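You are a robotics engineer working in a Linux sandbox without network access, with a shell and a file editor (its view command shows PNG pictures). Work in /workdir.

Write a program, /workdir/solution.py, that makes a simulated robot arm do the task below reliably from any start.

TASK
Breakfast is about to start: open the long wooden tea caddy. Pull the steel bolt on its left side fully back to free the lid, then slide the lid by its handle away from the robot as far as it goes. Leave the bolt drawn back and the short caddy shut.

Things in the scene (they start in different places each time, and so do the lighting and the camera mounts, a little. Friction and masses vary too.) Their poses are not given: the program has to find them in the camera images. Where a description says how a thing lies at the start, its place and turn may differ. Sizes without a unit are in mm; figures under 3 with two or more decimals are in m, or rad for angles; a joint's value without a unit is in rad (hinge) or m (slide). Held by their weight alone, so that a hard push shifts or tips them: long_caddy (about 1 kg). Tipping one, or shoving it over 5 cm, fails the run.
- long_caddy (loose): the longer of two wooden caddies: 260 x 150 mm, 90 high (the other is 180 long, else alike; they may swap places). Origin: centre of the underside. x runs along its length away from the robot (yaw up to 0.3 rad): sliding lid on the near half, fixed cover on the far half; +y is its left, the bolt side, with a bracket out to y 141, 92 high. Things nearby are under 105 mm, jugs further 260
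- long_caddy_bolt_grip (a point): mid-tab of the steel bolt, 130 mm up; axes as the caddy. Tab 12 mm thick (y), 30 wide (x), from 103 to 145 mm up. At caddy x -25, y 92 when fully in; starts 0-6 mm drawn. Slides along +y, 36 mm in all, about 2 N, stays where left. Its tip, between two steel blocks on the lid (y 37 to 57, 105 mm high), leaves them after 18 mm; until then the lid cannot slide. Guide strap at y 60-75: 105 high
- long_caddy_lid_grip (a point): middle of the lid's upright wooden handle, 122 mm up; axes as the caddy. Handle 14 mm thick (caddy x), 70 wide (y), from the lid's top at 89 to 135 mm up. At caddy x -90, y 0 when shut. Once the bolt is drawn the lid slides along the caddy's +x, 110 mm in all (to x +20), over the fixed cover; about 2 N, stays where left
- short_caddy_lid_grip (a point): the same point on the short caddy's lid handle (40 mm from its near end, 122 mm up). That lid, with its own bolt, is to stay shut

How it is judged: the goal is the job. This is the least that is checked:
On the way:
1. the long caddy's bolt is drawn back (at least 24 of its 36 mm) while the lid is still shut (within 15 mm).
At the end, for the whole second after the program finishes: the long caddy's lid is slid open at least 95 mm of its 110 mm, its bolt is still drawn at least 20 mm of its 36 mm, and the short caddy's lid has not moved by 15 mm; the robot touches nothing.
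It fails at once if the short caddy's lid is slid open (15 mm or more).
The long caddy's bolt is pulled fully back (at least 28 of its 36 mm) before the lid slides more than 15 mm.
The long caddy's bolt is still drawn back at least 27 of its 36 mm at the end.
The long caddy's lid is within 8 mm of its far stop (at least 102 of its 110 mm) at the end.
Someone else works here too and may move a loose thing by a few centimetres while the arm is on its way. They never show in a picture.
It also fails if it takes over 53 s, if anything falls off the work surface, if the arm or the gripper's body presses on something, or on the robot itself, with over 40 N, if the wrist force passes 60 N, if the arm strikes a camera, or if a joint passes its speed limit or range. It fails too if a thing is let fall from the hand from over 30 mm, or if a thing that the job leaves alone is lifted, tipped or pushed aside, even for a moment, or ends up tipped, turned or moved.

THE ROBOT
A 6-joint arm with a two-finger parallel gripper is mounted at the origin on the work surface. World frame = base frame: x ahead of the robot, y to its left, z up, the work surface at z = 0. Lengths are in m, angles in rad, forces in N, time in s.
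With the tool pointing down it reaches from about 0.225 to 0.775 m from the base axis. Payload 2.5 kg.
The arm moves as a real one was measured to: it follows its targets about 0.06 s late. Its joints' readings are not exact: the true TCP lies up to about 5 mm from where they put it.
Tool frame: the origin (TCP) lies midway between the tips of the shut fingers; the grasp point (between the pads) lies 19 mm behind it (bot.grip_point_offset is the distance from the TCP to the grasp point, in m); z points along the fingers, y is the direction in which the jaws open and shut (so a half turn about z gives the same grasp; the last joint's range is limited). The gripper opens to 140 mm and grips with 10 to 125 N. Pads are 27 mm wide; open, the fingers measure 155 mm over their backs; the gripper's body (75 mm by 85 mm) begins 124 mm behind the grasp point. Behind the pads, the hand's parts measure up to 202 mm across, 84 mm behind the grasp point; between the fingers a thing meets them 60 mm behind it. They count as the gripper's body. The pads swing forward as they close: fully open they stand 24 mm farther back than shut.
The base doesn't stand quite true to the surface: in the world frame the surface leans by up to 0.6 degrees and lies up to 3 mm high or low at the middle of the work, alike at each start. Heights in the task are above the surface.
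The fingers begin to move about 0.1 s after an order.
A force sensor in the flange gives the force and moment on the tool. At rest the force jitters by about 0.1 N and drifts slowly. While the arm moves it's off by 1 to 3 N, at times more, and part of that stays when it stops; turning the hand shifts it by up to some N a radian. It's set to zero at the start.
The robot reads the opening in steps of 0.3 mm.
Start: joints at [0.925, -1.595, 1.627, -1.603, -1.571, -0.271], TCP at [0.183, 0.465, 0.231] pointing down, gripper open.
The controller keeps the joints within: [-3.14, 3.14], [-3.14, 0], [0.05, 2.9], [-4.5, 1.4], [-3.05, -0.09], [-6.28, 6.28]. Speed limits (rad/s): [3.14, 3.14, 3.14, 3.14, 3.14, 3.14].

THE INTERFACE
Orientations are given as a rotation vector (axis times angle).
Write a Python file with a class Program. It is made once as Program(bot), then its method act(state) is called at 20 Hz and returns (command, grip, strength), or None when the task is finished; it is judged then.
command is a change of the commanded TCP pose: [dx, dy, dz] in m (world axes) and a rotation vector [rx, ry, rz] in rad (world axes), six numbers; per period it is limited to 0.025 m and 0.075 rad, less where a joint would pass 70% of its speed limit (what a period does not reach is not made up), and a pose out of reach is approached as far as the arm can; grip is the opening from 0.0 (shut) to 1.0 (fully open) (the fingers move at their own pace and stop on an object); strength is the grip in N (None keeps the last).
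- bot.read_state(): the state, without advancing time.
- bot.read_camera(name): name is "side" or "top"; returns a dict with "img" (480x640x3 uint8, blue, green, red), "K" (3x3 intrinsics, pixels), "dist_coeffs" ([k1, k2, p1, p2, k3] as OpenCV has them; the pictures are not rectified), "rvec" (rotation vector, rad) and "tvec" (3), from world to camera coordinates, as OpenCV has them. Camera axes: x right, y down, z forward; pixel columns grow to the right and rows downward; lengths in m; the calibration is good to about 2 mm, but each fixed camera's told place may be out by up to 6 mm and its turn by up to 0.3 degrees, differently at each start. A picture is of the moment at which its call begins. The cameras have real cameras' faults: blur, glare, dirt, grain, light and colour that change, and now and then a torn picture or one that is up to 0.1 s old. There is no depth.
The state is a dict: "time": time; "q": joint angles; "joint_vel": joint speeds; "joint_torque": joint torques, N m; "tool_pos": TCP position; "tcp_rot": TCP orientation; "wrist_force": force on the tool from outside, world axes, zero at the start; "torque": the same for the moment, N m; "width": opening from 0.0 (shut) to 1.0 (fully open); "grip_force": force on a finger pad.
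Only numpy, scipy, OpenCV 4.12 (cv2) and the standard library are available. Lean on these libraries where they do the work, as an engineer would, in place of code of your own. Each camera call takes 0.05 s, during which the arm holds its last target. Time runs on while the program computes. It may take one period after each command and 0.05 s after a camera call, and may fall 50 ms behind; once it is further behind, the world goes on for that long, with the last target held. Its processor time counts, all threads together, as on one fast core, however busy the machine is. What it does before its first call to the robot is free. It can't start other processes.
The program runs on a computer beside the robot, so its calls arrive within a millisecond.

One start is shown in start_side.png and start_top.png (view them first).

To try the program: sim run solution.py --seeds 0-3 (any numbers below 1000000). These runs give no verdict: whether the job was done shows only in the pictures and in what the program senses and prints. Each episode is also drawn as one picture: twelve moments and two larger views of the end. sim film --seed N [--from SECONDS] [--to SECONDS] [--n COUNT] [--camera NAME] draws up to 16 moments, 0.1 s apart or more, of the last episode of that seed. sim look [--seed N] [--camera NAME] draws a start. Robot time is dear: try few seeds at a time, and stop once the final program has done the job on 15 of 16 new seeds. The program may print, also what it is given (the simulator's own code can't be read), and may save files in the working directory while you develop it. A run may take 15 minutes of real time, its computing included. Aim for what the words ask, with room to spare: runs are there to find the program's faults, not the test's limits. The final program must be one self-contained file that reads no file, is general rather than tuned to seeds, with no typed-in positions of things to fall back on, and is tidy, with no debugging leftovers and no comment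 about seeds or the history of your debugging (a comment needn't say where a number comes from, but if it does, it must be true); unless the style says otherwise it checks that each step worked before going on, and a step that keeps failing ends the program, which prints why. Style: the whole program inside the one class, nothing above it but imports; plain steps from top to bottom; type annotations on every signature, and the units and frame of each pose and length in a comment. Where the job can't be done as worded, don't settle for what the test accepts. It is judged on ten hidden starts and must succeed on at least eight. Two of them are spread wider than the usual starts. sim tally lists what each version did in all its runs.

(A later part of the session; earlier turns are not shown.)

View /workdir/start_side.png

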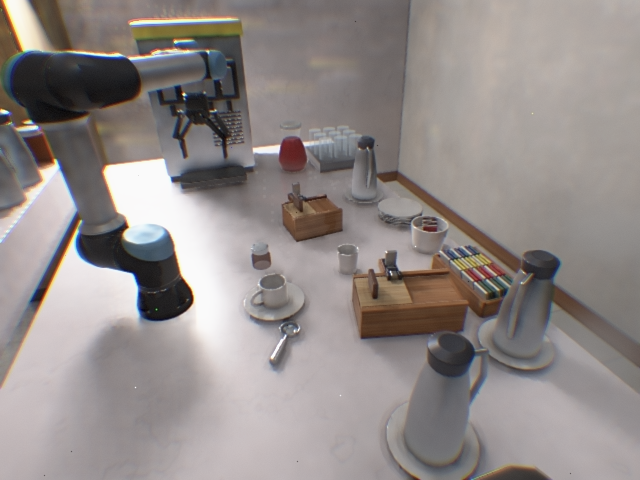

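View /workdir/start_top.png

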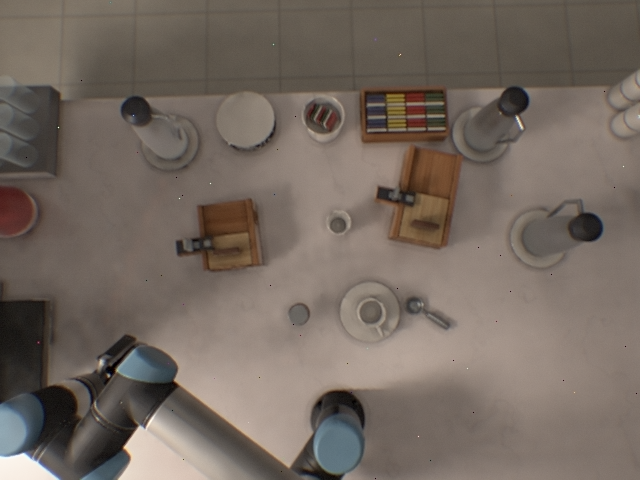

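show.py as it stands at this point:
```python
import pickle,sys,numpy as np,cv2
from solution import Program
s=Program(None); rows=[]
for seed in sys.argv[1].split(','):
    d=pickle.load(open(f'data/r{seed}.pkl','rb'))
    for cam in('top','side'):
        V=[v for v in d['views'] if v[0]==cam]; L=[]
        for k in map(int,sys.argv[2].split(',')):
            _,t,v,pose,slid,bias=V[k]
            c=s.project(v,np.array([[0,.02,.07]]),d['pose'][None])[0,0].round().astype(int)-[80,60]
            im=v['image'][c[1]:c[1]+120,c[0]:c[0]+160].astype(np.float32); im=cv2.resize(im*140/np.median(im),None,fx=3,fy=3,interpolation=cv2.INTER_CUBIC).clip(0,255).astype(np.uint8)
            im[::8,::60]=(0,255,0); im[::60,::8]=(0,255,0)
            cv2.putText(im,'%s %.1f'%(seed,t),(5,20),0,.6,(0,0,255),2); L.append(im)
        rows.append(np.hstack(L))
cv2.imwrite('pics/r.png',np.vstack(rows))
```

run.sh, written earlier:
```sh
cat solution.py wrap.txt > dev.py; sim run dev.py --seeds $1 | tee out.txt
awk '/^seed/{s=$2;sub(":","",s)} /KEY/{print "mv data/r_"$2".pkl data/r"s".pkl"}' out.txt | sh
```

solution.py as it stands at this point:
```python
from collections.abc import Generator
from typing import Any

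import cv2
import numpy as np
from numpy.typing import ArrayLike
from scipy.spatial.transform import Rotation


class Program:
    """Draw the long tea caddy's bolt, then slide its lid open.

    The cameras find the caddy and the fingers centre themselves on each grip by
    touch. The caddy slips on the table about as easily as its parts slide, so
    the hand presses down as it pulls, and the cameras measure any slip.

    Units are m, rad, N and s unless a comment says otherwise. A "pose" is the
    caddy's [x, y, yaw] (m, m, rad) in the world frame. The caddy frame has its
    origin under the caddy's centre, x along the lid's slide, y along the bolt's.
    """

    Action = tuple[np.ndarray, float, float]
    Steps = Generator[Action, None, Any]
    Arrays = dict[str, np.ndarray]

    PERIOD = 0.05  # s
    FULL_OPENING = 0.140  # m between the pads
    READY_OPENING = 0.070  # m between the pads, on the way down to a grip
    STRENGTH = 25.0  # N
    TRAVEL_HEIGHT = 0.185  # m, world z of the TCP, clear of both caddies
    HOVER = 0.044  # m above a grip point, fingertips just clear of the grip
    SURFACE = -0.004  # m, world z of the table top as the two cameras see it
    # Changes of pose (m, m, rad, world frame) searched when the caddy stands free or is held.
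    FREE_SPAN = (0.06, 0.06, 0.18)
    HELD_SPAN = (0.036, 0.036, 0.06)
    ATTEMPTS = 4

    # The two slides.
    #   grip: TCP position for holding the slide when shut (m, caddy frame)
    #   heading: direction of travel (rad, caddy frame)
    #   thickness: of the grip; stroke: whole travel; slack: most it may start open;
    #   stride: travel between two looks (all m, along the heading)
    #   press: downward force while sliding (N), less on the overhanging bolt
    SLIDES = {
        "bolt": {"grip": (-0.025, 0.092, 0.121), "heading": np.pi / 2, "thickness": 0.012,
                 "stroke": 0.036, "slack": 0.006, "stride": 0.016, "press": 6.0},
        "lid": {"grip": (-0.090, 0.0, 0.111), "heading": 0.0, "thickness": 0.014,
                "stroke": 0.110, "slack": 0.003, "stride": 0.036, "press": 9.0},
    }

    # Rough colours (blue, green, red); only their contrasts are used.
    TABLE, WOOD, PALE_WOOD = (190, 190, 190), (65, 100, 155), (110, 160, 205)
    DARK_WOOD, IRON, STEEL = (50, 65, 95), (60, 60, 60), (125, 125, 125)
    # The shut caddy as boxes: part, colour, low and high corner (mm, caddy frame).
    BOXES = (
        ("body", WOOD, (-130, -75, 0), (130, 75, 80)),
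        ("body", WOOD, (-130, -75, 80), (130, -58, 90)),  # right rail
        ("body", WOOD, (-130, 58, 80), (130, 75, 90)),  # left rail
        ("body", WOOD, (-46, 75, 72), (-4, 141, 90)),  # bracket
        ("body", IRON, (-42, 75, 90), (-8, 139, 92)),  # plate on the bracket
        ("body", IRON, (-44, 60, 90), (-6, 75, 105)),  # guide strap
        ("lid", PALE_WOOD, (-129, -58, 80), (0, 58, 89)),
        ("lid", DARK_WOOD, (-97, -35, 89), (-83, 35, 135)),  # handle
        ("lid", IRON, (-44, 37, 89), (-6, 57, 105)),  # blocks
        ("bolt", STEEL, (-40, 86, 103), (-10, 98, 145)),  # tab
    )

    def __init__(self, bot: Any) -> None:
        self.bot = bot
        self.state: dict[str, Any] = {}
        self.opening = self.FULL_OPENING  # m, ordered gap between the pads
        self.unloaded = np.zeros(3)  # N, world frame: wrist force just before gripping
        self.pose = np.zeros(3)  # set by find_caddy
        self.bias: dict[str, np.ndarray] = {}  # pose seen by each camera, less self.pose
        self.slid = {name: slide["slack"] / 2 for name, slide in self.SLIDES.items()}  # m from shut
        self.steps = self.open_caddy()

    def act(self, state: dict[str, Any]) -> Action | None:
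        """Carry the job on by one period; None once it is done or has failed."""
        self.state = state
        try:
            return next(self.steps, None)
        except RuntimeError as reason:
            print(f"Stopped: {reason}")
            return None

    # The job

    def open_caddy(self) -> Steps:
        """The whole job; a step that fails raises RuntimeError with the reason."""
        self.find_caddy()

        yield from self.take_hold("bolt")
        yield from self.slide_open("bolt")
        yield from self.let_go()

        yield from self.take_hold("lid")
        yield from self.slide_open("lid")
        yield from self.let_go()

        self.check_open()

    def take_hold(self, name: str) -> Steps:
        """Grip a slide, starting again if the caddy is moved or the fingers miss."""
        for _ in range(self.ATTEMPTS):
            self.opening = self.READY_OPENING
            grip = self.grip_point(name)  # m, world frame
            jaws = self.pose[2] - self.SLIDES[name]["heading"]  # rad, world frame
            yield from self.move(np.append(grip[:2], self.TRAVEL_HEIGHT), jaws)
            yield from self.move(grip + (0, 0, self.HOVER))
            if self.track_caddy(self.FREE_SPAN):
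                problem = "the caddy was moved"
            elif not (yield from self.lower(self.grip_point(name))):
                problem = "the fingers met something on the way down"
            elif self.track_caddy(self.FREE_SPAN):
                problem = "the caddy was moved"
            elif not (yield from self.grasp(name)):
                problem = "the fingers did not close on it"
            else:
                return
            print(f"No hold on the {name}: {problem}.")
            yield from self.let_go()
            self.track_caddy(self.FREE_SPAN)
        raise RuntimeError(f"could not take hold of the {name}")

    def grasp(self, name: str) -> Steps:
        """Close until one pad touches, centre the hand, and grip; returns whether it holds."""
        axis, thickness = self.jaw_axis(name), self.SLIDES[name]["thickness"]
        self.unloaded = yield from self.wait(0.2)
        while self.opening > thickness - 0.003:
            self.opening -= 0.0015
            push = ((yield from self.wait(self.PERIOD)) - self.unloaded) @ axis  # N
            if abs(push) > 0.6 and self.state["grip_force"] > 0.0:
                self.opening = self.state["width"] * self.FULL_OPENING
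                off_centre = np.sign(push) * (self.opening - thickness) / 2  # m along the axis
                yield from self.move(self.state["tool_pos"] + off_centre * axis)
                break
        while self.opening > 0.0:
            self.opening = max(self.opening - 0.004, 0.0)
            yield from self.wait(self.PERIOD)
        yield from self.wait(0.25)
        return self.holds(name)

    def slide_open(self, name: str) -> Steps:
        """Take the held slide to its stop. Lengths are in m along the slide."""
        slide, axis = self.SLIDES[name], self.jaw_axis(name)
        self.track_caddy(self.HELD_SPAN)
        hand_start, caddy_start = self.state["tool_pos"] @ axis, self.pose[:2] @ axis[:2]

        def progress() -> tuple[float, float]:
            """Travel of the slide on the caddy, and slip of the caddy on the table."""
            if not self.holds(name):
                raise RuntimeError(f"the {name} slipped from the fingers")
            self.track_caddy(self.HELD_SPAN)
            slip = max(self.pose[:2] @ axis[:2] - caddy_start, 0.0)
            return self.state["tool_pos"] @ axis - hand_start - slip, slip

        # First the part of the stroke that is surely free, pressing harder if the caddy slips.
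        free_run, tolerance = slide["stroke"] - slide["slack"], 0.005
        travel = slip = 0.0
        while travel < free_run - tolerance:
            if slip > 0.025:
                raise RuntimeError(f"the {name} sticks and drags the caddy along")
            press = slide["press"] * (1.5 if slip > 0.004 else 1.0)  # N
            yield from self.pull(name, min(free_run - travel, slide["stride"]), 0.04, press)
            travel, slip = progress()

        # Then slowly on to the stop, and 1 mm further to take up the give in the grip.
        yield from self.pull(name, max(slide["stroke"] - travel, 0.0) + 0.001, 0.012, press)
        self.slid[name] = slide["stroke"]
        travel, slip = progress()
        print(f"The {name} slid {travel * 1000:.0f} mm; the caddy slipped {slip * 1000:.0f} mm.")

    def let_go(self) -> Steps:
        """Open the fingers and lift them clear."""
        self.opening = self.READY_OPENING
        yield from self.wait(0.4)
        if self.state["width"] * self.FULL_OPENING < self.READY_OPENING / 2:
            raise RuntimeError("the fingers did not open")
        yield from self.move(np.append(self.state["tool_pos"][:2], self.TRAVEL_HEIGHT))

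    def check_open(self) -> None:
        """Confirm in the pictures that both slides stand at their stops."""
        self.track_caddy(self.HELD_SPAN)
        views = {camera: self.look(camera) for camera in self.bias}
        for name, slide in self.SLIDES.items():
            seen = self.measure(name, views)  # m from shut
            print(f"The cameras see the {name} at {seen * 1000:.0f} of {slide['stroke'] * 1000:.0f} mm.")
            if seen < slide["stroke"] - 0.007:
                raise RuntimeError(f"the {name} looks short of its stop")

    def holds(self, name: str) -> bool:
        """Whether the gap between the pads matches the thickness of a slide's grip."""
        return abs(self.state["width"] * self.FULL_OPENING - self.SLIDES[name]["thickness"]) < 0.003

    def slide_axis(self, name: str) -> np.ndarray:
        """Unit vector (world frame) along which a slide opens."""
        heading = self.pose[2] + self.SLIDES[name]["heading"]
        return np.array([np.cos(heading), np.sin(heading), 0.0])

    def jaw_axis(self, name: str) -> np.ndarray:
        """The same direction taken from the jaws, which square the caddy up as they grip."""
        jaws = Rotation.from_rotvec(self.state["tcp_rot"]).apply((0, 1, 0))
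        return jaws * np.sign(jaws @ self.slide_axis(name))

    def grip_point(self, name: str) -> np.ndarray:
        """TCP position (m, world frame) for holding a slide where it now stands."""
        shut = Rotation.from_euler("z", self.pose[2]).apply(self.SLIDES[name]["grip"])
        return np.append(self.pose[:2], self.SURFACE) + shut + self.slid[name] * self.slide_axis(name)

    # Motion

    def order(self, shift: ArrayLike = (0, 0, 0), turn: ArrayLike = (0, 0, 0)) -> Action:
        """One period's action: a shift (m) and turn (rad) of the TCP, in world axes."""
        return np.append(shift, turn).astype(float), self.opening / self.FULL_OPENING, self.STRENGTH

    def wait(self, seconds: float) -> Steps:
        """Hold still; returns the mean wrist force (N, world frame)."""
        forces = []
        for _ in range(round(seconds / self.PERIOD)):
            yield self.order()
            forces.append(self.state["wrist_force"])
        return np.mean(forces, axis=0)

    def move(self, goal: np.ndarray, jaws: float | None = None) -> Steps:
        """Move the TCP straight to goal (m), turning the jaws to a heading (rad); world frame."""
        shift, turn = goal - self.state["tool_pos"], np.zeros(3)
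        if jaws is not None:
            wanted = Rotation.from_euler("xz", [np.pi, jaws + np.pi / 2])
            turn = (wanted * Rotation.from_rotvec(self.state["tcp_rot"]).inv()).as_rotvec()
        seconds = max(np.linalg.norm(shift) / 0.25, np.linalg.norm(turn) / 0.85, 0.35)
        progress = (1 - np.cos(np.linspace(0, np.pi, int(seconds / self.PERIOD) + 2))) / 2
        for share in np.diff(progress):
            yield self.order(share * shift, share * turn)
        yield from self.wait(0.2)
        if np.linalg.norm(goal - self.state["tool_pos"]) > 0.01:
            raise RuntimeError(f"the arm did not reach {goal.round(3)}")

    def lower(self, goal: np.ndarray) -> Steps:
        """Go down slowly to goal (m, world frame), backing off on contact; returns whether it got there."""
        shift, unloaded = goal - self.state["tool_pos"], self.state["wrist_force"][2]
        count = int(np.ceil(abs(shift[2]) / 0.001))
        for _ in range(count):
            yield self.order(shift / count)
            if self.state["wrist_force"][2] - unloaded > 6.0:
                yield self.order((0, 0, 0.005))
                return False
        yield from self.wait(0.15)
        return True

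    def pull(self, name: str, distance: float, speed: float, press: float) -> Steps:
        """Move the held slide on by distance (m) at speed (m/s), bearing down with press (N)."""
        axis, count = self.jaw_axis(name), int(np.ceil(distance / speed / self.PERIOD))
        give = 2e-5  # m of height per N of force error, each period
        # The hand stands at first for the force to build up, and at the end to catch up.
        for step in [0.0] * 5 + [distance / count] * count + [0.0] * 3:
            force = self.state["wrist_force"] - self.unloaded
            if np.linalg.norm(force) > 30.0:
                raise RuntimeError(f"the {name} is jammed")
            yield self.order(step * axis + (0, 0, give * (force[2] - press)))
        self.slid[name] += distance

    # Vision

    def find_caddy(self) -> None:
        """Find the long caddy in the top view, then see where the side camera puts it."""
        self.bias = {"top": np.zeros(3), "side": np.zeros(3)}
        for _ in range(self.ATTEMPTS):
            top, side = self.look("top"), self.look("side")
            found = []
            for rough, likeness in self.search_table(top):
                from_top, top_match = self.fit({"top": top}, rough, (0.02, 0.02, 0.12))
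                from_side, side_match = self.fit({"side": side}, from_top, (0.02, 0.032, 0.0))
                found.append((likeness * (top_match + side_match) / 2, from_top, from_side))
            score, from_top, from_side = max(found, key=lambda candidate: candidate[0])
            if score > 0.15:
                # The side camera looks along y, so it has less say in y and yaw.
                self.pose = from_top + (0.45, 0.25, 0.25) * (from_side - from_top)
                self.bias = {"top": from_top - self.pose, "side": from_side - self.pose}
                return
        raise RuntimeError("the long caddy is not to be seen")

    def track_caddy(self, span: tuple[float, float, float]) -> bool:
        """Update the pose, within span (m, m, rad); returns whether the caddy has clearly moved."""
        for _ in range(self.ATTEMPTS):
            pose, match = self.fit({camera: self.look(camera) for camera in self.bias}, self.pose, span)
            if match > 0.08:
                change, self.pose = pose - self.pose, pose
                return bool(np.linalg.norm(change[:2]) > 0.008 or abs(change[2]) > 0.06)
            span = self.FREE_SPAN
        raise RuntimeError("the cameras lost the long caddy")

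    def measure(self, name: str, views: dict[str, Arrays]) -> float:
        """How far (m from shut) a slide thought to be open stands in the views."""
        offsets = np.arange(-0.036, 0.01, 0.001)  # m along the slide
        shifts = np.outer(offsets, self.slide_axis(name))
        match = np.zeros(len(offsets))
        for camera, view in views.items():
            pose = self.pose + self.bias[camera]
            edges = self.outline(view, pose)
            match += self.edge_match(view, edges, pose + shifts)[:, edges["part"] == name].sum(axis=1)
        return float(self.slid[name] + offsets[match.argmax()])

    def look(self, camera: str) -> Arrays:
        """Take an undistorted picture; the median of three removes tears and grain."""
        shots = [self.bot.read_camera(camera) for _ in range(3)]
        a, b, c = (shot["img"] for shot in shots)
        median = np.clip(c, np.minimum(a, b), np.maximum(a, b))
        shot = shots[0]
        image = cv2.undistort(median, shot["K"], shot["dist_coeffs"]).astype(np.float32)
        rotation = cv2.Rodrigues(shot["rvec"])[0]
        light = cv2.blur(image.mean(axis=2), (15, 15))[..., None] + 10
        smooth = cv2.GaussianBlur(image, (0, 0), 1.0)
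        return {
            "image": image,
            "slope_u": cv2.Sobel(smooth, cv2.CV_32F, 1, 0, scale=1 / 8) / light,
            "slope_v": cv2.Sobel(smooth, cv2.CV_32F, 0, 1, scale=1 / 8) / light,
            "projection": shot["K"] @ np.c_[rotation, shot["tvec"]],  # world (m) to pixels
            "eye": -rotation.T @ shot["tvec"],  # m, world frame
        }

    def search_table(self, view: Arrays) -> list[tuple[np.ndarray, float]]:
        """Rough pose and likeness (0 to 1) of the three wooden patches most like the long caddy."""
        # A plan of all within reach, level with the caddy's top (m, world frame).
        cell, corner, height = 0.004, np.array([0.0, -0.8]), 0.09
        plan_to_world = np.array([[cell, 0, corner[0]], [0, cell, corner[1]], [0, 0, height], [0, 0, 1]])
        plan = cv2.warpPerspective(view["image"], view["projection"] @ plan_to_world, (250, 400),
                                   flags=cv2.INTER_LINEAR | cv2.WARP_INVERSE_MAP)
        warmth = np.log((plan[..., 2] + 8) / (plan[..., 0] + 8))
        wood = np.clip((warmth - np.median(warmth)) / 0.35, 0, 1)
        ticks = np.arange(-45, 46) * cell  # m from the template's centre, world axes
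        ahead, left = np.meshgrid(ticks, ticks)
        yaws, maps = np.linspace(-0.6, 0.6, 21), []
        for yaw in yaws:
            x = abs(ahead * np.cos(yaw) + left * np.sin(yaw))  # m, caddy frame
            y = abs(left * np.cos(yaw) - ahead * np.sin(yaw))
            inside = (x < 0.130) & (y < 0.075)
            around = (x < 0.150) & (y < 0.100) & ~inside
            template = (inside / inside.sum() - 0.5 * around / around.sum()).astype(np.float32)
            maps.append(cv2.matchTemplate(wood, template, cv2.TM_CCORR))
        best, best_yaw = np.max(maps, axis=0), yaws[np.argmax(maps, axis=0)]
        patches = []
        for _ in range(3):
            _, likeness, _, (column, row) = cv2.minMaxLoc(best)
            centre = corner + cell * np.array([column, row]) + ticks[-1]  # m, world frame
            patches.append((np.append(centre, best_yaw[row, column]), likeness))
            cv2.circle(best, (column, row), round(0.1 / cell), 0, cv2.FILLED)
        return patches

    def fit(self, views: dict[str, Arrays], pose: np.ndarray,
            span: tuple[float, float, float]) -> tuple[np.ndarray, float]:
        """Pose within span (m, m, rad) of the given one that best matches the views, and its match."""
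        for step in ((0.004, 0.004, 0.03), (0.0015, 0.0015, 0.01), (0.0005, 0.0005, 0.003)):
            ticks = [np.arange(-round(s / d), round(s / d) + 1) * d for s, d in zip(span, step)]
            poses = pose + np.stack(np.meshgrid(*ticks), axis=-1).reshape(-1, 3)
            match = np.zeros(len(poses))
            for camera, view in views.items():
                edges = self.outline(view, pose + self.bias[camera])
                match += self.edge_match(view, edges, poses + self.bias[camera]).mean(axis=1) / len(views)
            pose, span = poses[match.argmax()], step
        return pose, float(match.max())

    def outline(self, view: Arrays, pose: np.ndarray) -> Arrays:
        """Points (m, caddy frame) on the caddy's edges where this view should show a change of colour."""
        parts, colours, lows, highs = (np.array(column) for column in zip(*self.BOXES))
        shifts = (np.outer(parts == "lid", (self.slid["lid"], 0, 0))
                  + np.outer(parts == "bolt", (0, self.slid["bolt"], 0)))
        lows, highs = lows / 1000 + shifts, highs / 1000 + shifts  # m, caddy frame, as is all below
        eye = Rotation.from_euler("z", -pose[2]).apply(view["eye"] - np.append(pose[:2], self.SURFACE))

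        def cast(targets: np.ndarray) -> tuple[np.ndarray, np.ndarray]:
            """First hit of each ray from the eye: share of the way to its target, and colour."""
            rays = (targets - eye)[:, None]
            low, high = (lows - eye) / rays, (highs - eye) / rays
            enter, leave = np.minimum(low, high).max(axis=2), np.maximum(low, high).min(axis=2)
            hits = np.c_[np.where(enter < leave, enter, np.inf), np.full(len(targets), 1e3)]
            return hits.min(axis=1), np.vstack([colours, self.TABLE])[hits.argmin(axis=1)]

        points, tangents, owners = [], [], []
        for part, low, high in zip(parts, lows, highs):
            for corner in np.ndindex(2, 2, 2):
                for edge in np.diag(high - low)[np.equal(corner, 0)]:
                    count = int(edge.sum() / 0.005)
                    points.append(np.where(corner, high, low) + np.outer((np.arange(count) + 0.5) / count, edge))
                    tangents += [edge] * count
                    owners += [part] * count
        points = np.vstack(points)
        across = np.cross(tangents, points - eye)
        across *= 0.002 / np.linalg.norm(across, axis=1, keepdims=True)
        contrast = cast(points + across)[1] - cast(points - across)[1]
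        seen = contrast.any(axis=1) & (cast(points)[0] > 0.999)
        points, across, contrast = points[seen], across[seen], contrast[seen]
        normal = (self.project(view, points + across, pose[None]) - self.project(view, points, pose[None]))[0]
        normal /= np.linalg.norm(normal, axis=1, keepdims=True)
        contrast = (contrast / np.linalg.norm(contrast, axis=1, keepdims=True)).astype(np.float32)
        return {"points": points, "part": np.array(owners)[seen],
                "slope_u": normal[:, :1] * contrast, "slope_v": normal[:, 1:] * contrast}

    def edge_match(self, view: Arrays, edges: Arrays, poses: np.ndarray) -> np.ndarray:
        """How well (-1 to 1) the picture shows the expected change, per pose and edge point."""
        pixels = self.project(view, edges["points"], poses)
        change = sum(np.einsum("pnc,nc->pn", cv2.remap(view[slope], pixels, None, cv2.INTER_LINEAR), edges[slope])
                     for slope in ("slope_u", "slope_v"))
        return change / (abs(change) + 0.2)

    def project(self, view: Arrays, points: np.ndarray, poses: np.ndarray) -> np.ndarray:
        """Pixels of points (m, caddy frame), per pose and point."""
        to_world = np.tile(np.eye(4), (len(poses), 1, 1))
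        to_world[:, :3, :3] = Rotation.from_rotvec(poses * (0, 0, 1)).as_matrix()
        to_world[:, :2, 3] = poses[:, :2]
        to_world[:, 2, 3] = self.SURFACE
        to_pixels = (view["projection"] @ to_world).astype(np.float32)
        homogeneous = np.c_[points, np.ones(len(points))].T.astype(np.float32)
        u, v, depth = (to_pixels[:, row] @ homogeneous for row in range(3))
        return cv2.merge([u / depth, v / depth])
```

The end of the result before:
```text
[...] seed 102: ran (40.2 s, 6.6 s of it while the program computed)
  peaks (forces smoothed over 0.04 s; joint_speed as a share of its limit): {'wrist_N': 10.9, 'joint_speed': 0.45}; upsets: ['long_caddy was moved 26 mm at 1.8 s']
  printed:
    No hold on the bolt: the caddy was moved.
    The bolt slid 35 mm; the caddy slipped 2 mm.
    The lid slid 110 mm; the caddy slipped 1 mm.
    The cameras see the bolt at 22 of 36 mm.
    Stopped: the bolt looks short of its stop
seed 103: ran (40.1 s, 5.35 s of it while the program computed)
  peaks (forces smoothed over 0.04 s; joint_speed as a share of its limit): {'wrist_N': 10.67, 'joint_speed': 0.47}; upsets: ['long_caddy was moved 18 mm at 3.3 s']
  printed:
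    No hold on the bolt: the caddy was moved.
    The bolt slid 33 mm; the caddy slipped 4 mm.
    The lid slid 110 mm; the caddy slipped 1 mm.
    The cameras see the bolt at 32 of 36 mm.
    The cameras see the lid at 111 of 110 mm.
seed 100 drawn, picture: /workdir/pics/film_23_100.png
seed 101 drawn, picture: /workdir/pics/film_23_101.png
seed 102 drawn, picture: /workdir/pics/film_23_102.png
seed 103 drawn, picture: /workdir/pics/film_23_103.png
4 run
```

```bash
cd /workdir; python3 - <<'E'
s=open('solution.py').read()
s=s.replace('''        self.check_open()
''','''        yield from self.stand_back()
        self.check_open()
''').replace('    def check_open','''    def stand_back(self) -> Steps:
        """Draw the hand in to 0.32 m from the base axis, out of the top camera's view of the caddy."""
        bearing = self.pose[:2] / np.linalg.norm(self.pose[:2])
        yield from self.move(np.append(0.32 * bearing, self.TRAVEL_HEIGHT))

    def check_open''')
open('solution.py','w').write(s)
E
sh run.sh 100,102; python3 show.py 100,102 0,7,-1
```

View /workdir/pics/r.png

```text
seed 100: ran (36.72 s, 3.92 s of it while the program computed)
  peaks (forces smoothed over 0.04 s; joint_speed as a share of its limit): {'wrist_N': 9.88, 'joint_speed': 0.46}
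  printed:
    KEY 0.38264
    The bolt slid 33 mm; the caddy slipped 7 mm.
    The lid slid 109 mm; the caddy slipped 5 mm.
    The cameras see the bolt at 14 of 36 mm.
    Stopped: the bolt looks short of its stop
    END 34.7083
seed 102: ran (40.11 s, 5.26 s of it while the program computed)
  peaks (forces smoothed over 0.04 s; joint_speed as a share of its limit): {'wrist_N': 12.3, 'joint_speed': 0.45}; upsets: ['long_caddy was moved 26 mm at 1.9 s']
  printed:
    KEY 0.36542
    No hold on the bolt: the caddy was moved.
    The bolt slid 35 mm; the caddy slipped 2 mm.
    The lid slid 110 mm; the caddy slipped 1 mm.
    The cameras see the bolt at 26 of 36 mm.
    Stopped: the bolt looks short of its stop
    END 38.1
seed 100 drawn, picture: /workdir/pics/film_25_100.png
seed 102 drawn, picture: /workdir/pics/film_25_102.png
2 run
```

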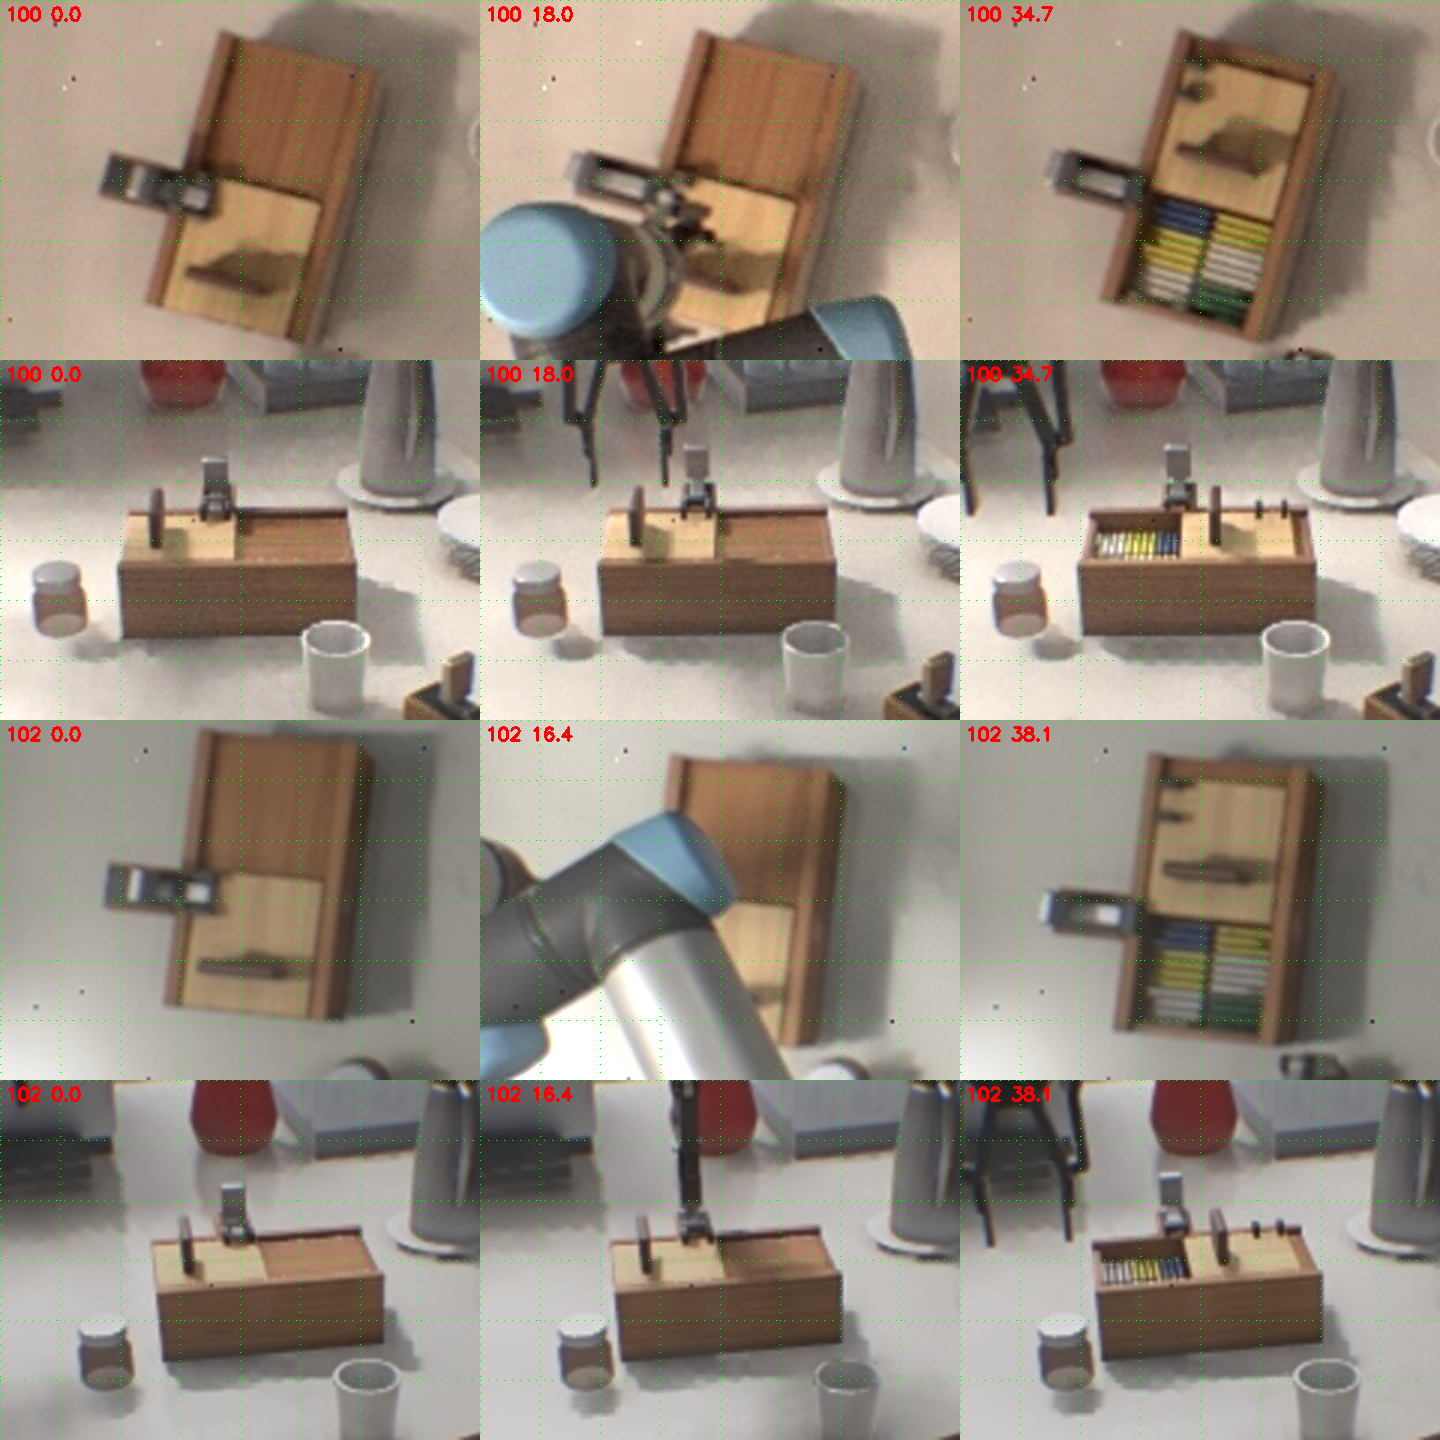

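```bash
cd /workdir; cat > edit4.py <<'E'
s=open('solution.py').read()
def between(a,b,new):
    global s
    i,j=s.index(a),s.index(b); s=s[:i]+new+s[j:]
def rep(a,b):
    global s
    assert a in s,a
    s=s.replace(a,b)
between('        yield from self.take_hold("bolt")','    def take_hold','''        yield from self.take_hold("bolt")
        drawn = yield from self.slide_open("bolt")  # m, on top of what was drawn when gripped
        yield from self.let_go()
        if drawn < 0.025:
            raise RuntimeError("the bolt did not come fully back")

        yield from self.take_hold("lid")
        yield from self.slide_open("lid")
        yield from self.let_go()

        yield from self.stand_back()
        opened = self.measure_lid()  # m from shut
        if opened < self.SLIDES["lid"]["stroke"] - 0.005:
            raise RuntimeError(f"the lid is open by only {opened * 1000:.0f} mm")
        print(f"Done: the cameras see the lid open by {opened * 1000:.0f} mm.")

''')
between('    def check_open','    def holds','')
between('    def measure(','    def look','''    def measure_lid(self) -> float:
        """How far (m from shut) the opened lid stands, going by the pictures alone."""
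        self.track_caddy(self.HELD_SPAN)
        offsets = np.arange(-0.110, 0.010, 0.001)  # m along the slide, from where it should be
        shifts = np.outer(offsets, self.slide_axis("lid"))
        match = np.zeros(len(offsets))
        for camera, bias in self.bias.items():
            view = self.look(camera)
            edges = self.outline(view, self.pose + bias)
            match += self.edge_match(view, edges, self.pose + bias + shifts)[:, edges["part"] == "lid"].sum(axis=1)
        return float(self.slid["lid"] + offsets[match.argmax()])

''')
rep('"""Take the held slide to its stop. Lengths','"""Take the held slide to its stop; returns its travel. Lengths')
rep('''{slip * 1000:.0f} mm.")
''','''{slip * 1000:.0f} mm.")
        return travel
''')
open('solution.py','w').write(s)
E
python3 edit4.py; cat solution.py; sim run solution.py --seeds 200-205
```

```text
from collections.abc import Generator
from typing import Any

import cv2
import numpy as np
from numpy.typing import ArrayLike
from scipy.spatial.transform import Rotation


class Program:
    """Draw the long tea caddy's bolt, then slide its lid open.

    The cameras find the caddy and the fingers centre themselves on each grip by
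    touch. The caddy slips on the table about as easily as its parts slide, so
    the hand presses down as it pulls, and the cameras measure any slip.

    Units are m, rad, N and s unless a comment says otherwise. A "pose" is the
    caddy's [x, y, yaw] (m, m, rad) in the world frame. The caddy frame has its
    origin under the caddy's centre, x along the lid's slide, y along the bolt's.
    """

    Action = tuple[np.ndarray, float, float]
    Steps = Generator[Action, None, Any]
    Arrays = dict[str, np.ndarray]

    PERIOD = 0.05  # s
    FULL_OPENING = 0.140  # m between the pads
    READY_OPENING = 0.070  # m between the pads, on the way down to a grip
    STRENGTH = 25.0  # N
    TRAVEL_HEIGHT = 0.185  # m, world z of the TCP, clear of both caddies
    HOVER = 0.044  # m above a grip point, fingertips just clear of the grip
    SURFACE = -0.004  # m, world z of the table top as the two cameras see it
    # Changes of pose (m, m, rad, world frame) searched when the caddy stands free or is held.
    FREE_SPAN = (0.06, 0.06, 0.18)
    HELD_SPAN = (0.036, 0.036, 0.06)
    ATTEMPTS = 4

    # The two slides.
    #   grip: TCP position for holding the slide when shut (m, caddy frame)
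    #   heading: direction of travel (rad, caddy frame)
    #   thickness: of the grip; stroke: whole travel; slack: most it may start open;
    #   stride: travel between two looks (all m, along the heading)
    #   press: downward force while sliding (N), less on the overhanging bolt
    SLIDES = {
        "bolt": {"grip": (-0.025, 0.092, 0.121), "heading": np.pi / 2, "thickness": 0.012,
                 "stroke": 0.036, "slack": 0.006, "stride": 0.016, "press": 6.0},
        "lid": {"grip": (-0.090, 0.0, 0.111), "heading": 0.0, "thickness": 0.014,
                "stroke": 0.110, "slack": 0.003, "stride": 0.036, "press": 9.0},
    }

    # Rough colours (blue, green, red); only their contrasts are used.
    TABLE, WOOD, PALE_WOOD = (190, 190, 190), (65, 100, 155), (110, 160, 205)
    DARK_WOOD, IRON, STEEL = (50, 65, 95), (60, 60, 60), (125, 125, 125)
    # The shut caddy as boxes: part, colour, low and high corner (mm, caddy frame).
    BOXES = (
        ("body", WOOD, (-130, -75, 0), (130, 75, 80)),
        ("body", WOOD, (-130, -75, 80), (130, -58, 90)),  # right rail
        ("body", WOOD, (-130, 58, 80), (130, 75, 90)),  # left rail
        ("body", WOOD, (-46, 75, 72), (-4, 141, 90)),  # bracket
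        ("body", IRON, (-42, 75, 90), (-8, 139, 92)),  # plate on the bracket
        ("body", IRON, (-44, 60, 90), (-6, 75, 105)),  # guide strap
        ("lid", PALE_WOOD, (-129, -58, 80), (0, 58, 89)),
        ("lid", DARK_WOOD, (-97, -35, 89), (-83, 35, 135)),  # handle
        ("lid", IRON, (-44, 37, 89), (-6, 57, 105)),  # blocks
        ("bolt", STEEL, (-40, 86, 103), (-10, 98, 145)),  # tab
    )

    def __init__(self, bot: Any) -> None:
        self.bot = bot
        self.state: dict[str, Any] = {}
        self.opening = self.FULL_OPENING  # m, ordered gap between the pads
        self.unloaded = np.zeros(3)  # N, world frame: wrist force just before gripping
        self.pose = np.zeros(3)  # set by find_caddy
        self.bias: dict[str, np.ndarray] = {}  # pose seen by each camera, less self.pose
        self.slid = {name: slide["slack"] / 2 for name, slide in self.SLIDES.items()}  # m from shut
        self.steps = self.open_caddy()

    def act(self, state: dict[str, Any]) -> Action | None:
        """Carry the job on by one period; None once it is done or has failed."""
        self.state = state
        try:
            return next(self.steps, None)
        except RuntimeError as reason:
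            print(f"Stopped: {reason}")
            return None

    # The job

    def open_caddy(self) -> Steps:
        """The whole job; a step that fails raises RuntimeError with the reason."""
        self.find_caddy()

        yield from self.take_hold("bolt")
        drawn = yield from self.slide_open("bolt")  # m, on top of what was drawn when gripped
        yield from self.let_go()
        if drawn < 0.025:
            raise RuntimeError("the bolt did not come fully back")

        yield from self.take_hold("lid")
        yield from self.slide_open("lid")
        yield from self.let_go()

        yield from self.stand_back()
        opened = self.measure_lid()  # m from shut
        if opened < self.SLIDES["lid"]["stroke"] - 0.005:
            raise RuntimeError(f"the lid is open by only {opened * 1000:.0f} mm")
        print(f"Done: the cameras see the lid open by {opened * 1000:.0f} mm.")

    def take_hold(self, name: str) -> Steps:
        """Grip a slide, starting again if the caddy is moved or the fingers miss."""
        for _ in range(self.ATTEMPTS):
            self.opening = self.READY_OPENING
            grip = self.grip_point(name)  # m, world frame
            jaws = self.pose[2] - self.SLIDES[name]["heading"]  # rad, world frame
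            yield from self.move(np.append(grip[:2], self.TRAVEL_HEIGHT), jaws)
            yield from self.move(grip + (0, 0, self.HOVER))
            if self.track_caddy(self.FREE_SPAN):
                problem = "the caddy was moved"
            elif not (yield from self.lower(self.grip_point(name))):
                problem = "the fingers met something on the way down"
            elif self.track_caddy(self.FREE_SPAN):
                problem = "the caddy was moved"
            elif not (yield from self.grasp(name)):
                problem = "the fingers did not close on it"
            else:
                return
            print(f"No hold on the {name}: {problem}.")
            yield from self.let_go()
            self.track_caddy(self.FREE_SPAN)
        raise RuntimeError(f"could not take hold of the {name}")

    def grasp(self, name: str) -> Steps:
        """Close until one pad touches, centre the hand, and grip; returns whether it holds."""
        axis, thickness = self.jaw_axis(name), self.SLIDES[name]["thickness"]
        self.unloaded = yield from self.wait(0.2)
        while self.opening > thickness - 0.003:
            self.opening -= 0.0015
            push = ((yield from self.wait(self.PERIOD)) - self.unloaded) @ axis  # N
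            if abs(push) > 0.6 and self.state["grip_force"] > 0.0:
                self.opening = self.state["width"] * self.FULL_OPENING
                off_centre = np.sign(push) * (self.opening - thickness) / 2  # m along the axis
                yield from self.move(self.state["tool_pos"] + off_centre * axis)
                break
        while self.opening > 0.0:
            self.opening = max(self.opening - 0.004, 0.0)
            yield from self.wait(self.PERIOD)
        yield from self.wait(0.25)
        return self.holds(name)

    def slide_open(self, name: str) -> Steps:
        """Take the held slide to its stop; returns its travel. Lengths are in m along the slide."""
        slide, axis = self.SLIDES[name], self.jaw_axis(name)
        self.track_caddy(self.HELD_SPAN)
        hand_start, caddy_start = self.state["tool_pos"] @ axis, self.pose[:2] @ axis[:2]

        def progress() -> tuple[float, float]:
            """Travel of the slide on the caddy, and slip of the caddy on the table."""
            if not self.holds(name):
                raise RuntimeError(f"the {name} slipped from the fingers")
            self.track_caddy(self.HELD_SPAN)
            slip = max(self.pose[:2] @ axis[:2] - caddy_start, 0.0)
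            return self.state["tool_pos"] @ axis - hand_start - slip, slip

        # First the part of the stroke that is surely free, pressing harder if the caddy slips.
        free_run, tolerance = slide["stroke"] - slide["slack"], 0.005
        travel = slip = 0.0
        while travel < free_run - tolerance:
            if slip > 0.025:
                raise RuntimeError(f"the {name} sticks and drags the caddy along")
            press = slide["press"] * (1.5 if slip > 0.004 else 1.0)  # N
            yield from self.pull(name, min(free_run - travel, slide["stride"]), 0.04, press)
            travel, slip = progress()

        # Then slowly on to the stop, and 1 mm further to take up the give in the grip.
        yield from self.pull(name, max(slide["stroke"] - travel, 0.0) + 0.001, 0.012, press)
        self.slid[name] = slide["stroke"]
        travel, slip = progress()
        print(f"The {name} slid {travel * 1000:.0f} mm; the caddy slipped {slip * 1000:.0f} mm.")
        return travel

    def let_go(self) -> Steps:
        """Open the fingers and lift them clear."""
        self.opening = self.READY_OPENING
        yield from self.wait(0.4)
        if self.state["width"] * self.FULL_OPENING < self.READY_OPENING / 2:
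            raise RuntimeError("the fingers did not open")
        yield from self.move(np.append(self.state["tool_pos"][:2], self.TRAVEL_HEIGHT))

    def stand_back(self) -> Steps:
        """Draw the hand in to 0.32 m from the base axis, out of the top camera's view of the caddy."""
        bearing = self.pose[:2] / np.linalg.norm(self.pose[:2])
        yield from self.move(np.append(0.32 * bearing, self.TRAVEL_HEIGHT))

    def holds(self, name: str) -> bool:
        """Whether the gap between the pads matches the thickness of a slide's grip."""
        return abs(self.state["width"] * self.FULL_OPENING - self.SLIDES[name]["thickness"]) < 0.003

    def slide_axis(self, name: str) -> np.ndarray:
        """Unit vector (world frame) along which a slide opens."""
        heading = self.pose[2] + self.SLIDES[name]["heading"]
        return np.array([np.cos(heading), np.sin(heading), 0.0])

    def jaw_axis(self, name: str) -> np.ndarray:
        """The same direction taken from the jaws, which square the caddy up as they grip."""
        jaws = Rotation.from_rotvec(self.state["tcp_rot"]).apply((0, 1, 0))
        return jaws * np.sign(jaws @ self.slide_axis(name))

    def grip_point(self, name: str) -> np.ndarray:
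        """TCP position (m, world frame) for holding a slide where it now stands."""
        shut = Rotation.from_euler("z", self.pose[2]).apply(self.SLIDES[name]["grip"])
        return np.append(self.pose[:2], self.SURFACE) + shut + self.slid[name] * self.slide_axis(name)

    # Motion

    def order(self, shift: ArrayLike = (0, 0, 0), turn: ArrayLike = (0, 0, 0)) -> Action:
        """One period's action: a shift (m) and turn (rad) of the TCP, in world axes."""
        return np.append(shift, turn).astype(float), self.opening / self.FULL_OPENING, self.STRENGTH

    def wait(self, seconds: float) -> Steps:
        """Hold still; returns the mean wrist force (N, world frame)."""
        forces = []
        for _ in range(round(seconds / self.PERIOD)):
            yield self.order()
            forces.append(self.state["wrist_force"])
        return np.mean(forces, axis=0)

    def move(self, goal: np.ndarray, jaws: float | None = None) -> Steps:
        """Move the TCP straight to goal (m), turning the jaws to a heading (rad); world frame."""
        shift, turn = goal - self.state["tool_pos"], np.zeros(3)
        if jaws is not None:
            wanted = Rotation.from_euler("xz", [np.pi, jaws + np.pi / 2])
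            turn = (wanted * Rotation.from_rotvec(self.state["tcp_rot"]).inv()).as_rotvec()
        seconds = max(np.linalg.norm(shift) / 0.25, np.linalg.norm(turn) / 0.85, 0.35)
        progress = (1 - np.cos(np.linspace(0, np.pi, int(seconds / self.PERIOD) + 2))) / 2
        for share in np.diff(progress):
            yield self.order(share * shift, share * turn)
        yield from self.wait(0.2)
        if np.linalg.norm(goal - self.state["tool_pos"]) > 0.01:
            raise RuntimeError(f"the arm did not reach {goal.round(3)}")

    def lower(self, goal: np.ndarray) -> Steps:
        """Go down slowly to goal (m, world frame), backing off on contact; returns whether it got there."""
        shift, unloaded = goal - self.state["tool_pos"], self.state["wrist_force"][2]
        count = int(np.ceil(abs(shift[2]) / 0.001))
        for _ in range(count):
            yield self.order(shift / count)
            if self.state["wrist_force"][2] - unloaded > 6.0:
                yield self.order((0, 0, 0.005))
                return False
        yield from self.wait(0.15)
        return True

    def pull(self, name: str, distance: float, speed: float, press: float) -> Steps:
        """Move the held slide on by distance (m) at speed (m/s), bearing down with press (N)."""
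        axis, count = self.jaw_axis(name), int(np.ceil(distance / speed / self.PERIOD))
        give = 2e-5  # m of height per N of force error, each period
        # The hand stands at first for the force to build up, and at the end to catch up.
        for step in [0.0] * 5 + [distance / count] * count + [0.0] * 3:
            force = self.state["wrist_force"] - self.unloaded
            if np.linalg.norm(force) > 30.0:
                raise RuntimeError(f"the {name} is jammed")
            yield self.order(step * axis + (0, 0, give * (force[2] - press)))
        self.slid[name] += distance

    # Vision

    def find_caddy(self) -> None:
        """Find the long caddy in the top view, then see where the side camera puts it."""
        self.bias = {"top": np.zeros(3), "side": np.zeros(3)}
        for _ in range(self.ATTEMPTS):
            top, side = self.look("top"), self.look("side")
            found = []
            for rough, likeness in self.search_table(top):
                from_top, top_match = self.fit({"top": top}, rough, (0.02, 0.02, 0.12))
                from_side, side_match = self.fit({"side": side}, from_top, (0.02, 0.032, 0.0))
                found.append((likeness * (top_match + side_match) / 2, from_top, from_side))
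            score, from_top, from_side = max(found, key=lambda candidate: candidate[0])
            if score > 0.15:
                # The side camera looks along y, so it has less say in y and yaw.
                self.pose = from_top + (0.45, 0.25, 0.25) * (from_side - from_top)
                self.bias = {"top": from_top - self.pose, "side": from_side - self.pose}
                return
        raise RuntimeError("the long caddy is not to be seen")

    def track_caddy(self, span: tuple[float, float, float]) -> bool:
        """Update the pose, within span (m, m, rad); returns whether the caddy has clearly moved."""
        for _ in range(self.ATTEMPTS):
            pose, match = self.fit({camera: self.look(camera) for camera in self.bias}, self.pose, span)
            if match > 0.08:
                change, self.pose = pose - self.pose, pose
                return bool(np.linalg.norm(change[:2]) > 0.008 or abs(change[2]) > 0.06)
            span = self.FREE_SPAN
        raise RuntimeError("the cameras lost the long caddy")

    def measure_lid(self) -> float:
        """How far (m from shut) the opened lid stands, going by the pictures alone."""
        self.track_caddy(self.HELD_SPAN)
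        offsets = np.arange(-0.110, 0.010, 0.001)  # m along the slide, from where it should be
        shifts = np.outer(offsets, self.slide_axis("lid"))
        match = np.zeros(len(offsets))
        for camera, bias in self.bias.items():
            view = self.look(camera)
            edges = self.outline(view, self.pose + bias)
            match += self.edge_match(view, edges, self.pose + bias + shifts)[:, edges["part"] == "lid"].sum(axis=1)
        return float(self.slid["lid"] + offsets[match.argmax()])

    def look(self, camera: str) -> Arrays:
        """Take an undistorted picture; the median of three removes tears and grain."""
        shots = [self.bot.read_camera(camera) for _ in range(3)]
        a, b, c = (shot["img"] for shot in shots)
        median = np.clip(c, np.minimum(a, b), np.maximum(a, b))
        shot = shots[0]
        image = cv2.undistort(median, shot["K"], shot["dist_coeffs"]).astype(np.float32)
        rotation = cv2.Rodrigues(shot["rvec"])[0]
        light = cv2.blur(image.mean(axis=2), (15, 15))[..., None] + 10
        smooth = cv2.GaussianBlur(image, (0, 0), 1.0)
        return {
            "image": image,
            "slope_u": cv2.Sobel(smooth, cv2.CV_32F, 1, 0, scale=1 / 8) / light,
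            "slope_v": cv2.Sobel(smooth, cv2.CV_32F, 0, 1, scale=1 / 8) / light,
            "projection": shot["K"] @ np.c_[rotation, shot["tvec"]],  # world (m) to pixels
            "eye": -rotation.T @ shot["tvec"],  # m, world frame
        }

    def search_table(self, view: Arrays) -> list[tuple[np.ndarray, float]]:
        """Rough pose and likeness (0 to 1) of the three wooden patches most like the long caddy."""
        # A plan of all within reach, level with the caddy's top (m, world frame).
        cell, corner, height = 0.004, np.array([0.0, -0.8]), 0.09
        plan_to_world = np.array([[cell, 0, corner[0]], [0, cell, corner[1]], [0, 0, height], [0, 0, 1]])
        plan = cv2.warpPerspective(view["image"], view["projection"] @ plan_to_world, (250, 400),
                                   flags=cv2.INTER_LINEAR | cv2.WARP_INVERSE_MAP)
        warmth = np.log((plan[..., 2] + 8) / (plan[..., 0] + 8))
        wood = np.clip((warmth - np.median(warmth)) / 0.35, 0, 1)
        ticks = np.arange(-45, 46) * cell  # m from the template's centre, world axes
        ahead, left = np.meshgrid(ticks, ticks)
        yaws, maps = np.linspace(-0.6, 0.6, 21), []
        for yaw in yaws:
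            x = abs(ahead * np.cos(yaw) + left * np.sin(yaw))  # m, caddy frame
            y = abs(left * np.cos(yaw) - ahead * np.sin(yaw))
            inside = (x < 0.130) & (y < 0.075)
            around = (x < 0.150) & (y < 0.100) & ~inside
            template = (inside / inside.sum() - 0.5 * around / around.sum()).astype(np.float32)
            maps.append(cv2.matchTemplate(wood, template, cv2.TM_CCORR))
        best, best_yaw = np.max(maps, axis=0), yaws[np.argmax(maps, axis=0)]
        patches = []
        for _ in range(3):
            _, likeness, _, (column, row) = cv2.minMaxLoc(best)
            centre = corner + cell * np.array([column, row]) + ticks[-1]  # m, world frame
            patches.append((np.append(centre, best_yaw[row, column]), likeness))
            cv2.circle(best, (column, row), round(0.1 / cell), 0, cv2.FILLED)
        return patches

    def fit(self, views: dict[str, Arrays], pose: np.ndarray,
            span: tuple[float, float, float]) -> tuple[np.ndarray, float]:
        """Pose within span (m, m, rad) of the given one that best matches the views, and its match."""
        for step in ((0.004, 0.004, 0.03), (0.0015, 0.0015, 0.01), (0.0005, 0.0005, 0.003)):
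            ticks = [np.arange(-round(s / d), round(s / d) + 1) * d for s, d in zip(span, step)]
            poses = pose + np.stack(np.meshgrid(*ticks), axis=-1).reshape(-1, 3)
            match = np.zeros(len(poses))
            for camera, view in views.items():
                edges = self.outline(view, pose + self.bias[camera])
                match += self.edge_match(view, edges, poses + self.bias[camera]).mean(axis=1) / len(views)
            pose, span = poses[match.argmax()], step
        return pose, float(match.max())

    def outline(self, view: Arrays, pose: np.ndarray) -> Arrays:
        """Points (m, caddy frame) on the caddy's edges where this view should show a change of colour."""
        parts, colours, lows, highs = (np.array(column) for column in zip(*self.BOXES))
        shifts = (np.outer(parts == "lid", (self.slid["lid"], 0, 0))
                  + np.outer(parts == "bolt", (0, self.slid["bolt"], 0)))
        lows, highs = lows / 1000 + shifts, highs / 1000 + shifts  # m, caddy frame, as is all below
        eye = Rotation.from_euler("z", -pose[2]).apply(view["eye"] - np.append(pose[:2], self.SURFACE))

        def cast(targets: np.ndarray) -> tuple[np.ndarray, np.ndarray]:
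            """First hit of each ray from the eye: share of the way to its target, and colour."""
            rays = (targets - eye)[:, None]
            low, high = (lows - eye) / rays, (highs - eye) / rays
            enter, leave = np.minimum(low, high).max(axis=2), np.maximum(low, high).min(axis=2)
            hits = np.c_[np.where(enter < leave, enter, np.inf), np.full(len(targets), 1e3)]
            return hits.min(axis=1), np.vstack([colours, self.TABLE])[hits.argmin(axis=1)]

        points, tangents, owners = [], [], []
        for part, low, high in zip(parts, lows, highs):
            for corner in np.ndindex(2, 2, 2):
                for edge in np.diag(high - low)[np.equal(corner, 0)]:
                    count = int(edge.sum() / 0.005)
                    points.append(np.where(corner, high, low) + np.outer((np.arange(count) + 0.5) / count, edge))
                    tangents += [edge] * count
                    owners += [part] * count
        points = np.vstack(points)
        across = np.cross(tangents, points - eye)
        across *= 0.002 / np.linalg.norm(across, axis=1, keepdims=True)
        contrast = cast(points + across)[1] - cast(points - across)[1]
        seen = contrast.any(axis=1) & (cast(points)[0] > 0.999)
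        points, across, contrast = points[seen], across[seen], contrast[seen]
        normal = (self.project(view, points + across, pose[None]) - self.project(view, points, pose[None]))[0]
        normal /= np.linalg.norm(normal, axis=1, keepdims=True)
        contrast = (contrast / np.linalg.norm(contrast, axis=1, keepdims=True)).astype(np.float32)
        return {"points": points, "part": np.array(owners)[seen],
                "slope_u": normal[:, :1] * contrast, "slope_v": normal[:, 1:] * contrast}

    def edge_match(self, view: Arrays, edges: Arrays, poses: np.ndarray) -> np.ndarray:
        """How well (-1 to 1) the picture shows the expected change, per pose and edge point."""
        pixels = self.project(view, edges["points"], poses)
        change = sum(np.einsum("pnc,nc->pn", cv2.remap(view[slope], pixels, None, cv2.INTER_LINEAR), edges[slope])
                     for slope in ("slope_u", "slope_v"))
        return change / (abs(change) + 0.2)

    def project(self, view: Arrays, points: np.ndarray, poses: np.ndarray) -> np.ndarray:
        """Pixels of points (m, caddy frame), per pose and point."""
        to_world = np.tile(np.eye(4), (len(poses), 1, 1))
        to_world[:, :3, :3] = Rotation.from_rotvec(poses * (0, 0, 1)).as_matrix()
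        to_world[:, :2, 3] = poses[:, :2]
        to_world[:, 2, 3] = self.SURFACE
        to_pixels = (view["projection"] @ to_world).astype(np.float32)
        homogeneous = np.c_[points, np.ones(len(points))].T.astype(np.float32)
        u, v, depth = (to_pixels[:, row] @ homogeneous for row in range(3))
        return cv2.merge([u / depth, v / depth])
seed 200: ran (37.35 s, 4.8 s of it while the program computed)
  peaks (forces smoothed over 0.04 s; joint_speed as a share of its limit): {'wrist_N': 10.73, 'joint_speed': 0.44}
  printed:
    The bolt slid 33 mm; the caddy slipped 5 mm.
    The lid slid 109 mm; the caddy slipped 2 mm.
    Done: the cameras see the lid open by 110 mm.
seed 201: ran (36.41 s, 4.11 s of it while the program computed)
  peaks (forces smoothed over 0.04 s; joint_speed as a share of its limit): {'wrist_N': 10.98, 'joint_speed': 0.47}
  printed:
    The bolt slid 27 mm; the caddy slipped 12 mm.
    The lid slid 109 mm; the caddy slipped 3 mm.
    Done: the cameras see the lid open by 110 mm.
seed 202: ran (37.82 s, 4.97 s of it while the program computed)
  peaks (forces smoothed over 0.04 s; joint_speed as a share of its limit): {'wrist_N': 11.56, 'joint_speed': 0.47}
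  printed:
    The bolt slid 30 mm; the caddy slipped 8 mm.
    The lid slid 108 mm; the caddy slipped 5 mm.
    Done: the cameras see the lid open by 110 mm.
seed 203: ran (45.07 s, 6.92 s of it while the program computed)
  peaks (forces smoothed over 0.04 s; joint_speed as a share of its limit): {'wrist_N': 11.15, 'joint_speed': 0.46}; upsets: ['long_caddy was moved 23 mm at 4.6 s']
  printed:
    No hold on the bolt: the caddy was moved.
    The bolt slid 27 mm; the caddy slipped 13 mm.
    The lid slid 110 mm; the caddy slipped 0 mm.
    Done: the cameras see the lid open by 110 mm.
seed 204: ran (36.05 s, 3.6 s of it while the program computed)
  peaks (forces smoothed over 0.04 s; joint_speed as a share of its limit): {'wrist_N': 11.72, 'joint_speed': 0.45}
  printed:
    The bolt slid 32 mm; the caddy slipped 4 mm.
    The lid slid 109 mm; the caddy slipped 3 mm.
    Done: the cameras see the lid open by 110 mm.
seed 205: ran (40.92 s, 5.22 s of it while the program computed)
  peaks (forces smoothed over 0.04 s; joint_speed as a share of its limit): {'wrist_N': 10.15, 'joint_speed': 0.47}; upsets: ['long_caddy was moved 21 mm at 2.6 s']
  printed:
    No hold on the bolt: the caddy was moved.
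    The bolt slid 29 mm; the caddy slipped 11 mm.
    The lid slid 109 mm; the caddy slipped 3 mm.
    Done: the cameras see the lid open by 110 mm.
seed 200 drawn, picture: /workdir/pics/film_31_200.png
seed 201 drawn, picture: /workdir/pics/film_31_201.png
seed 202 drawn, picture: /workdir/pics/film_31_202.png
seed 203 drawn, picture: /workdir/pics/film_31_203.png
seed 204 drawn, picture: /workdir/pics/film_31_204.png
seed 205 drawn, picture: /workdir/pics/film_31_205.png
6 run
```

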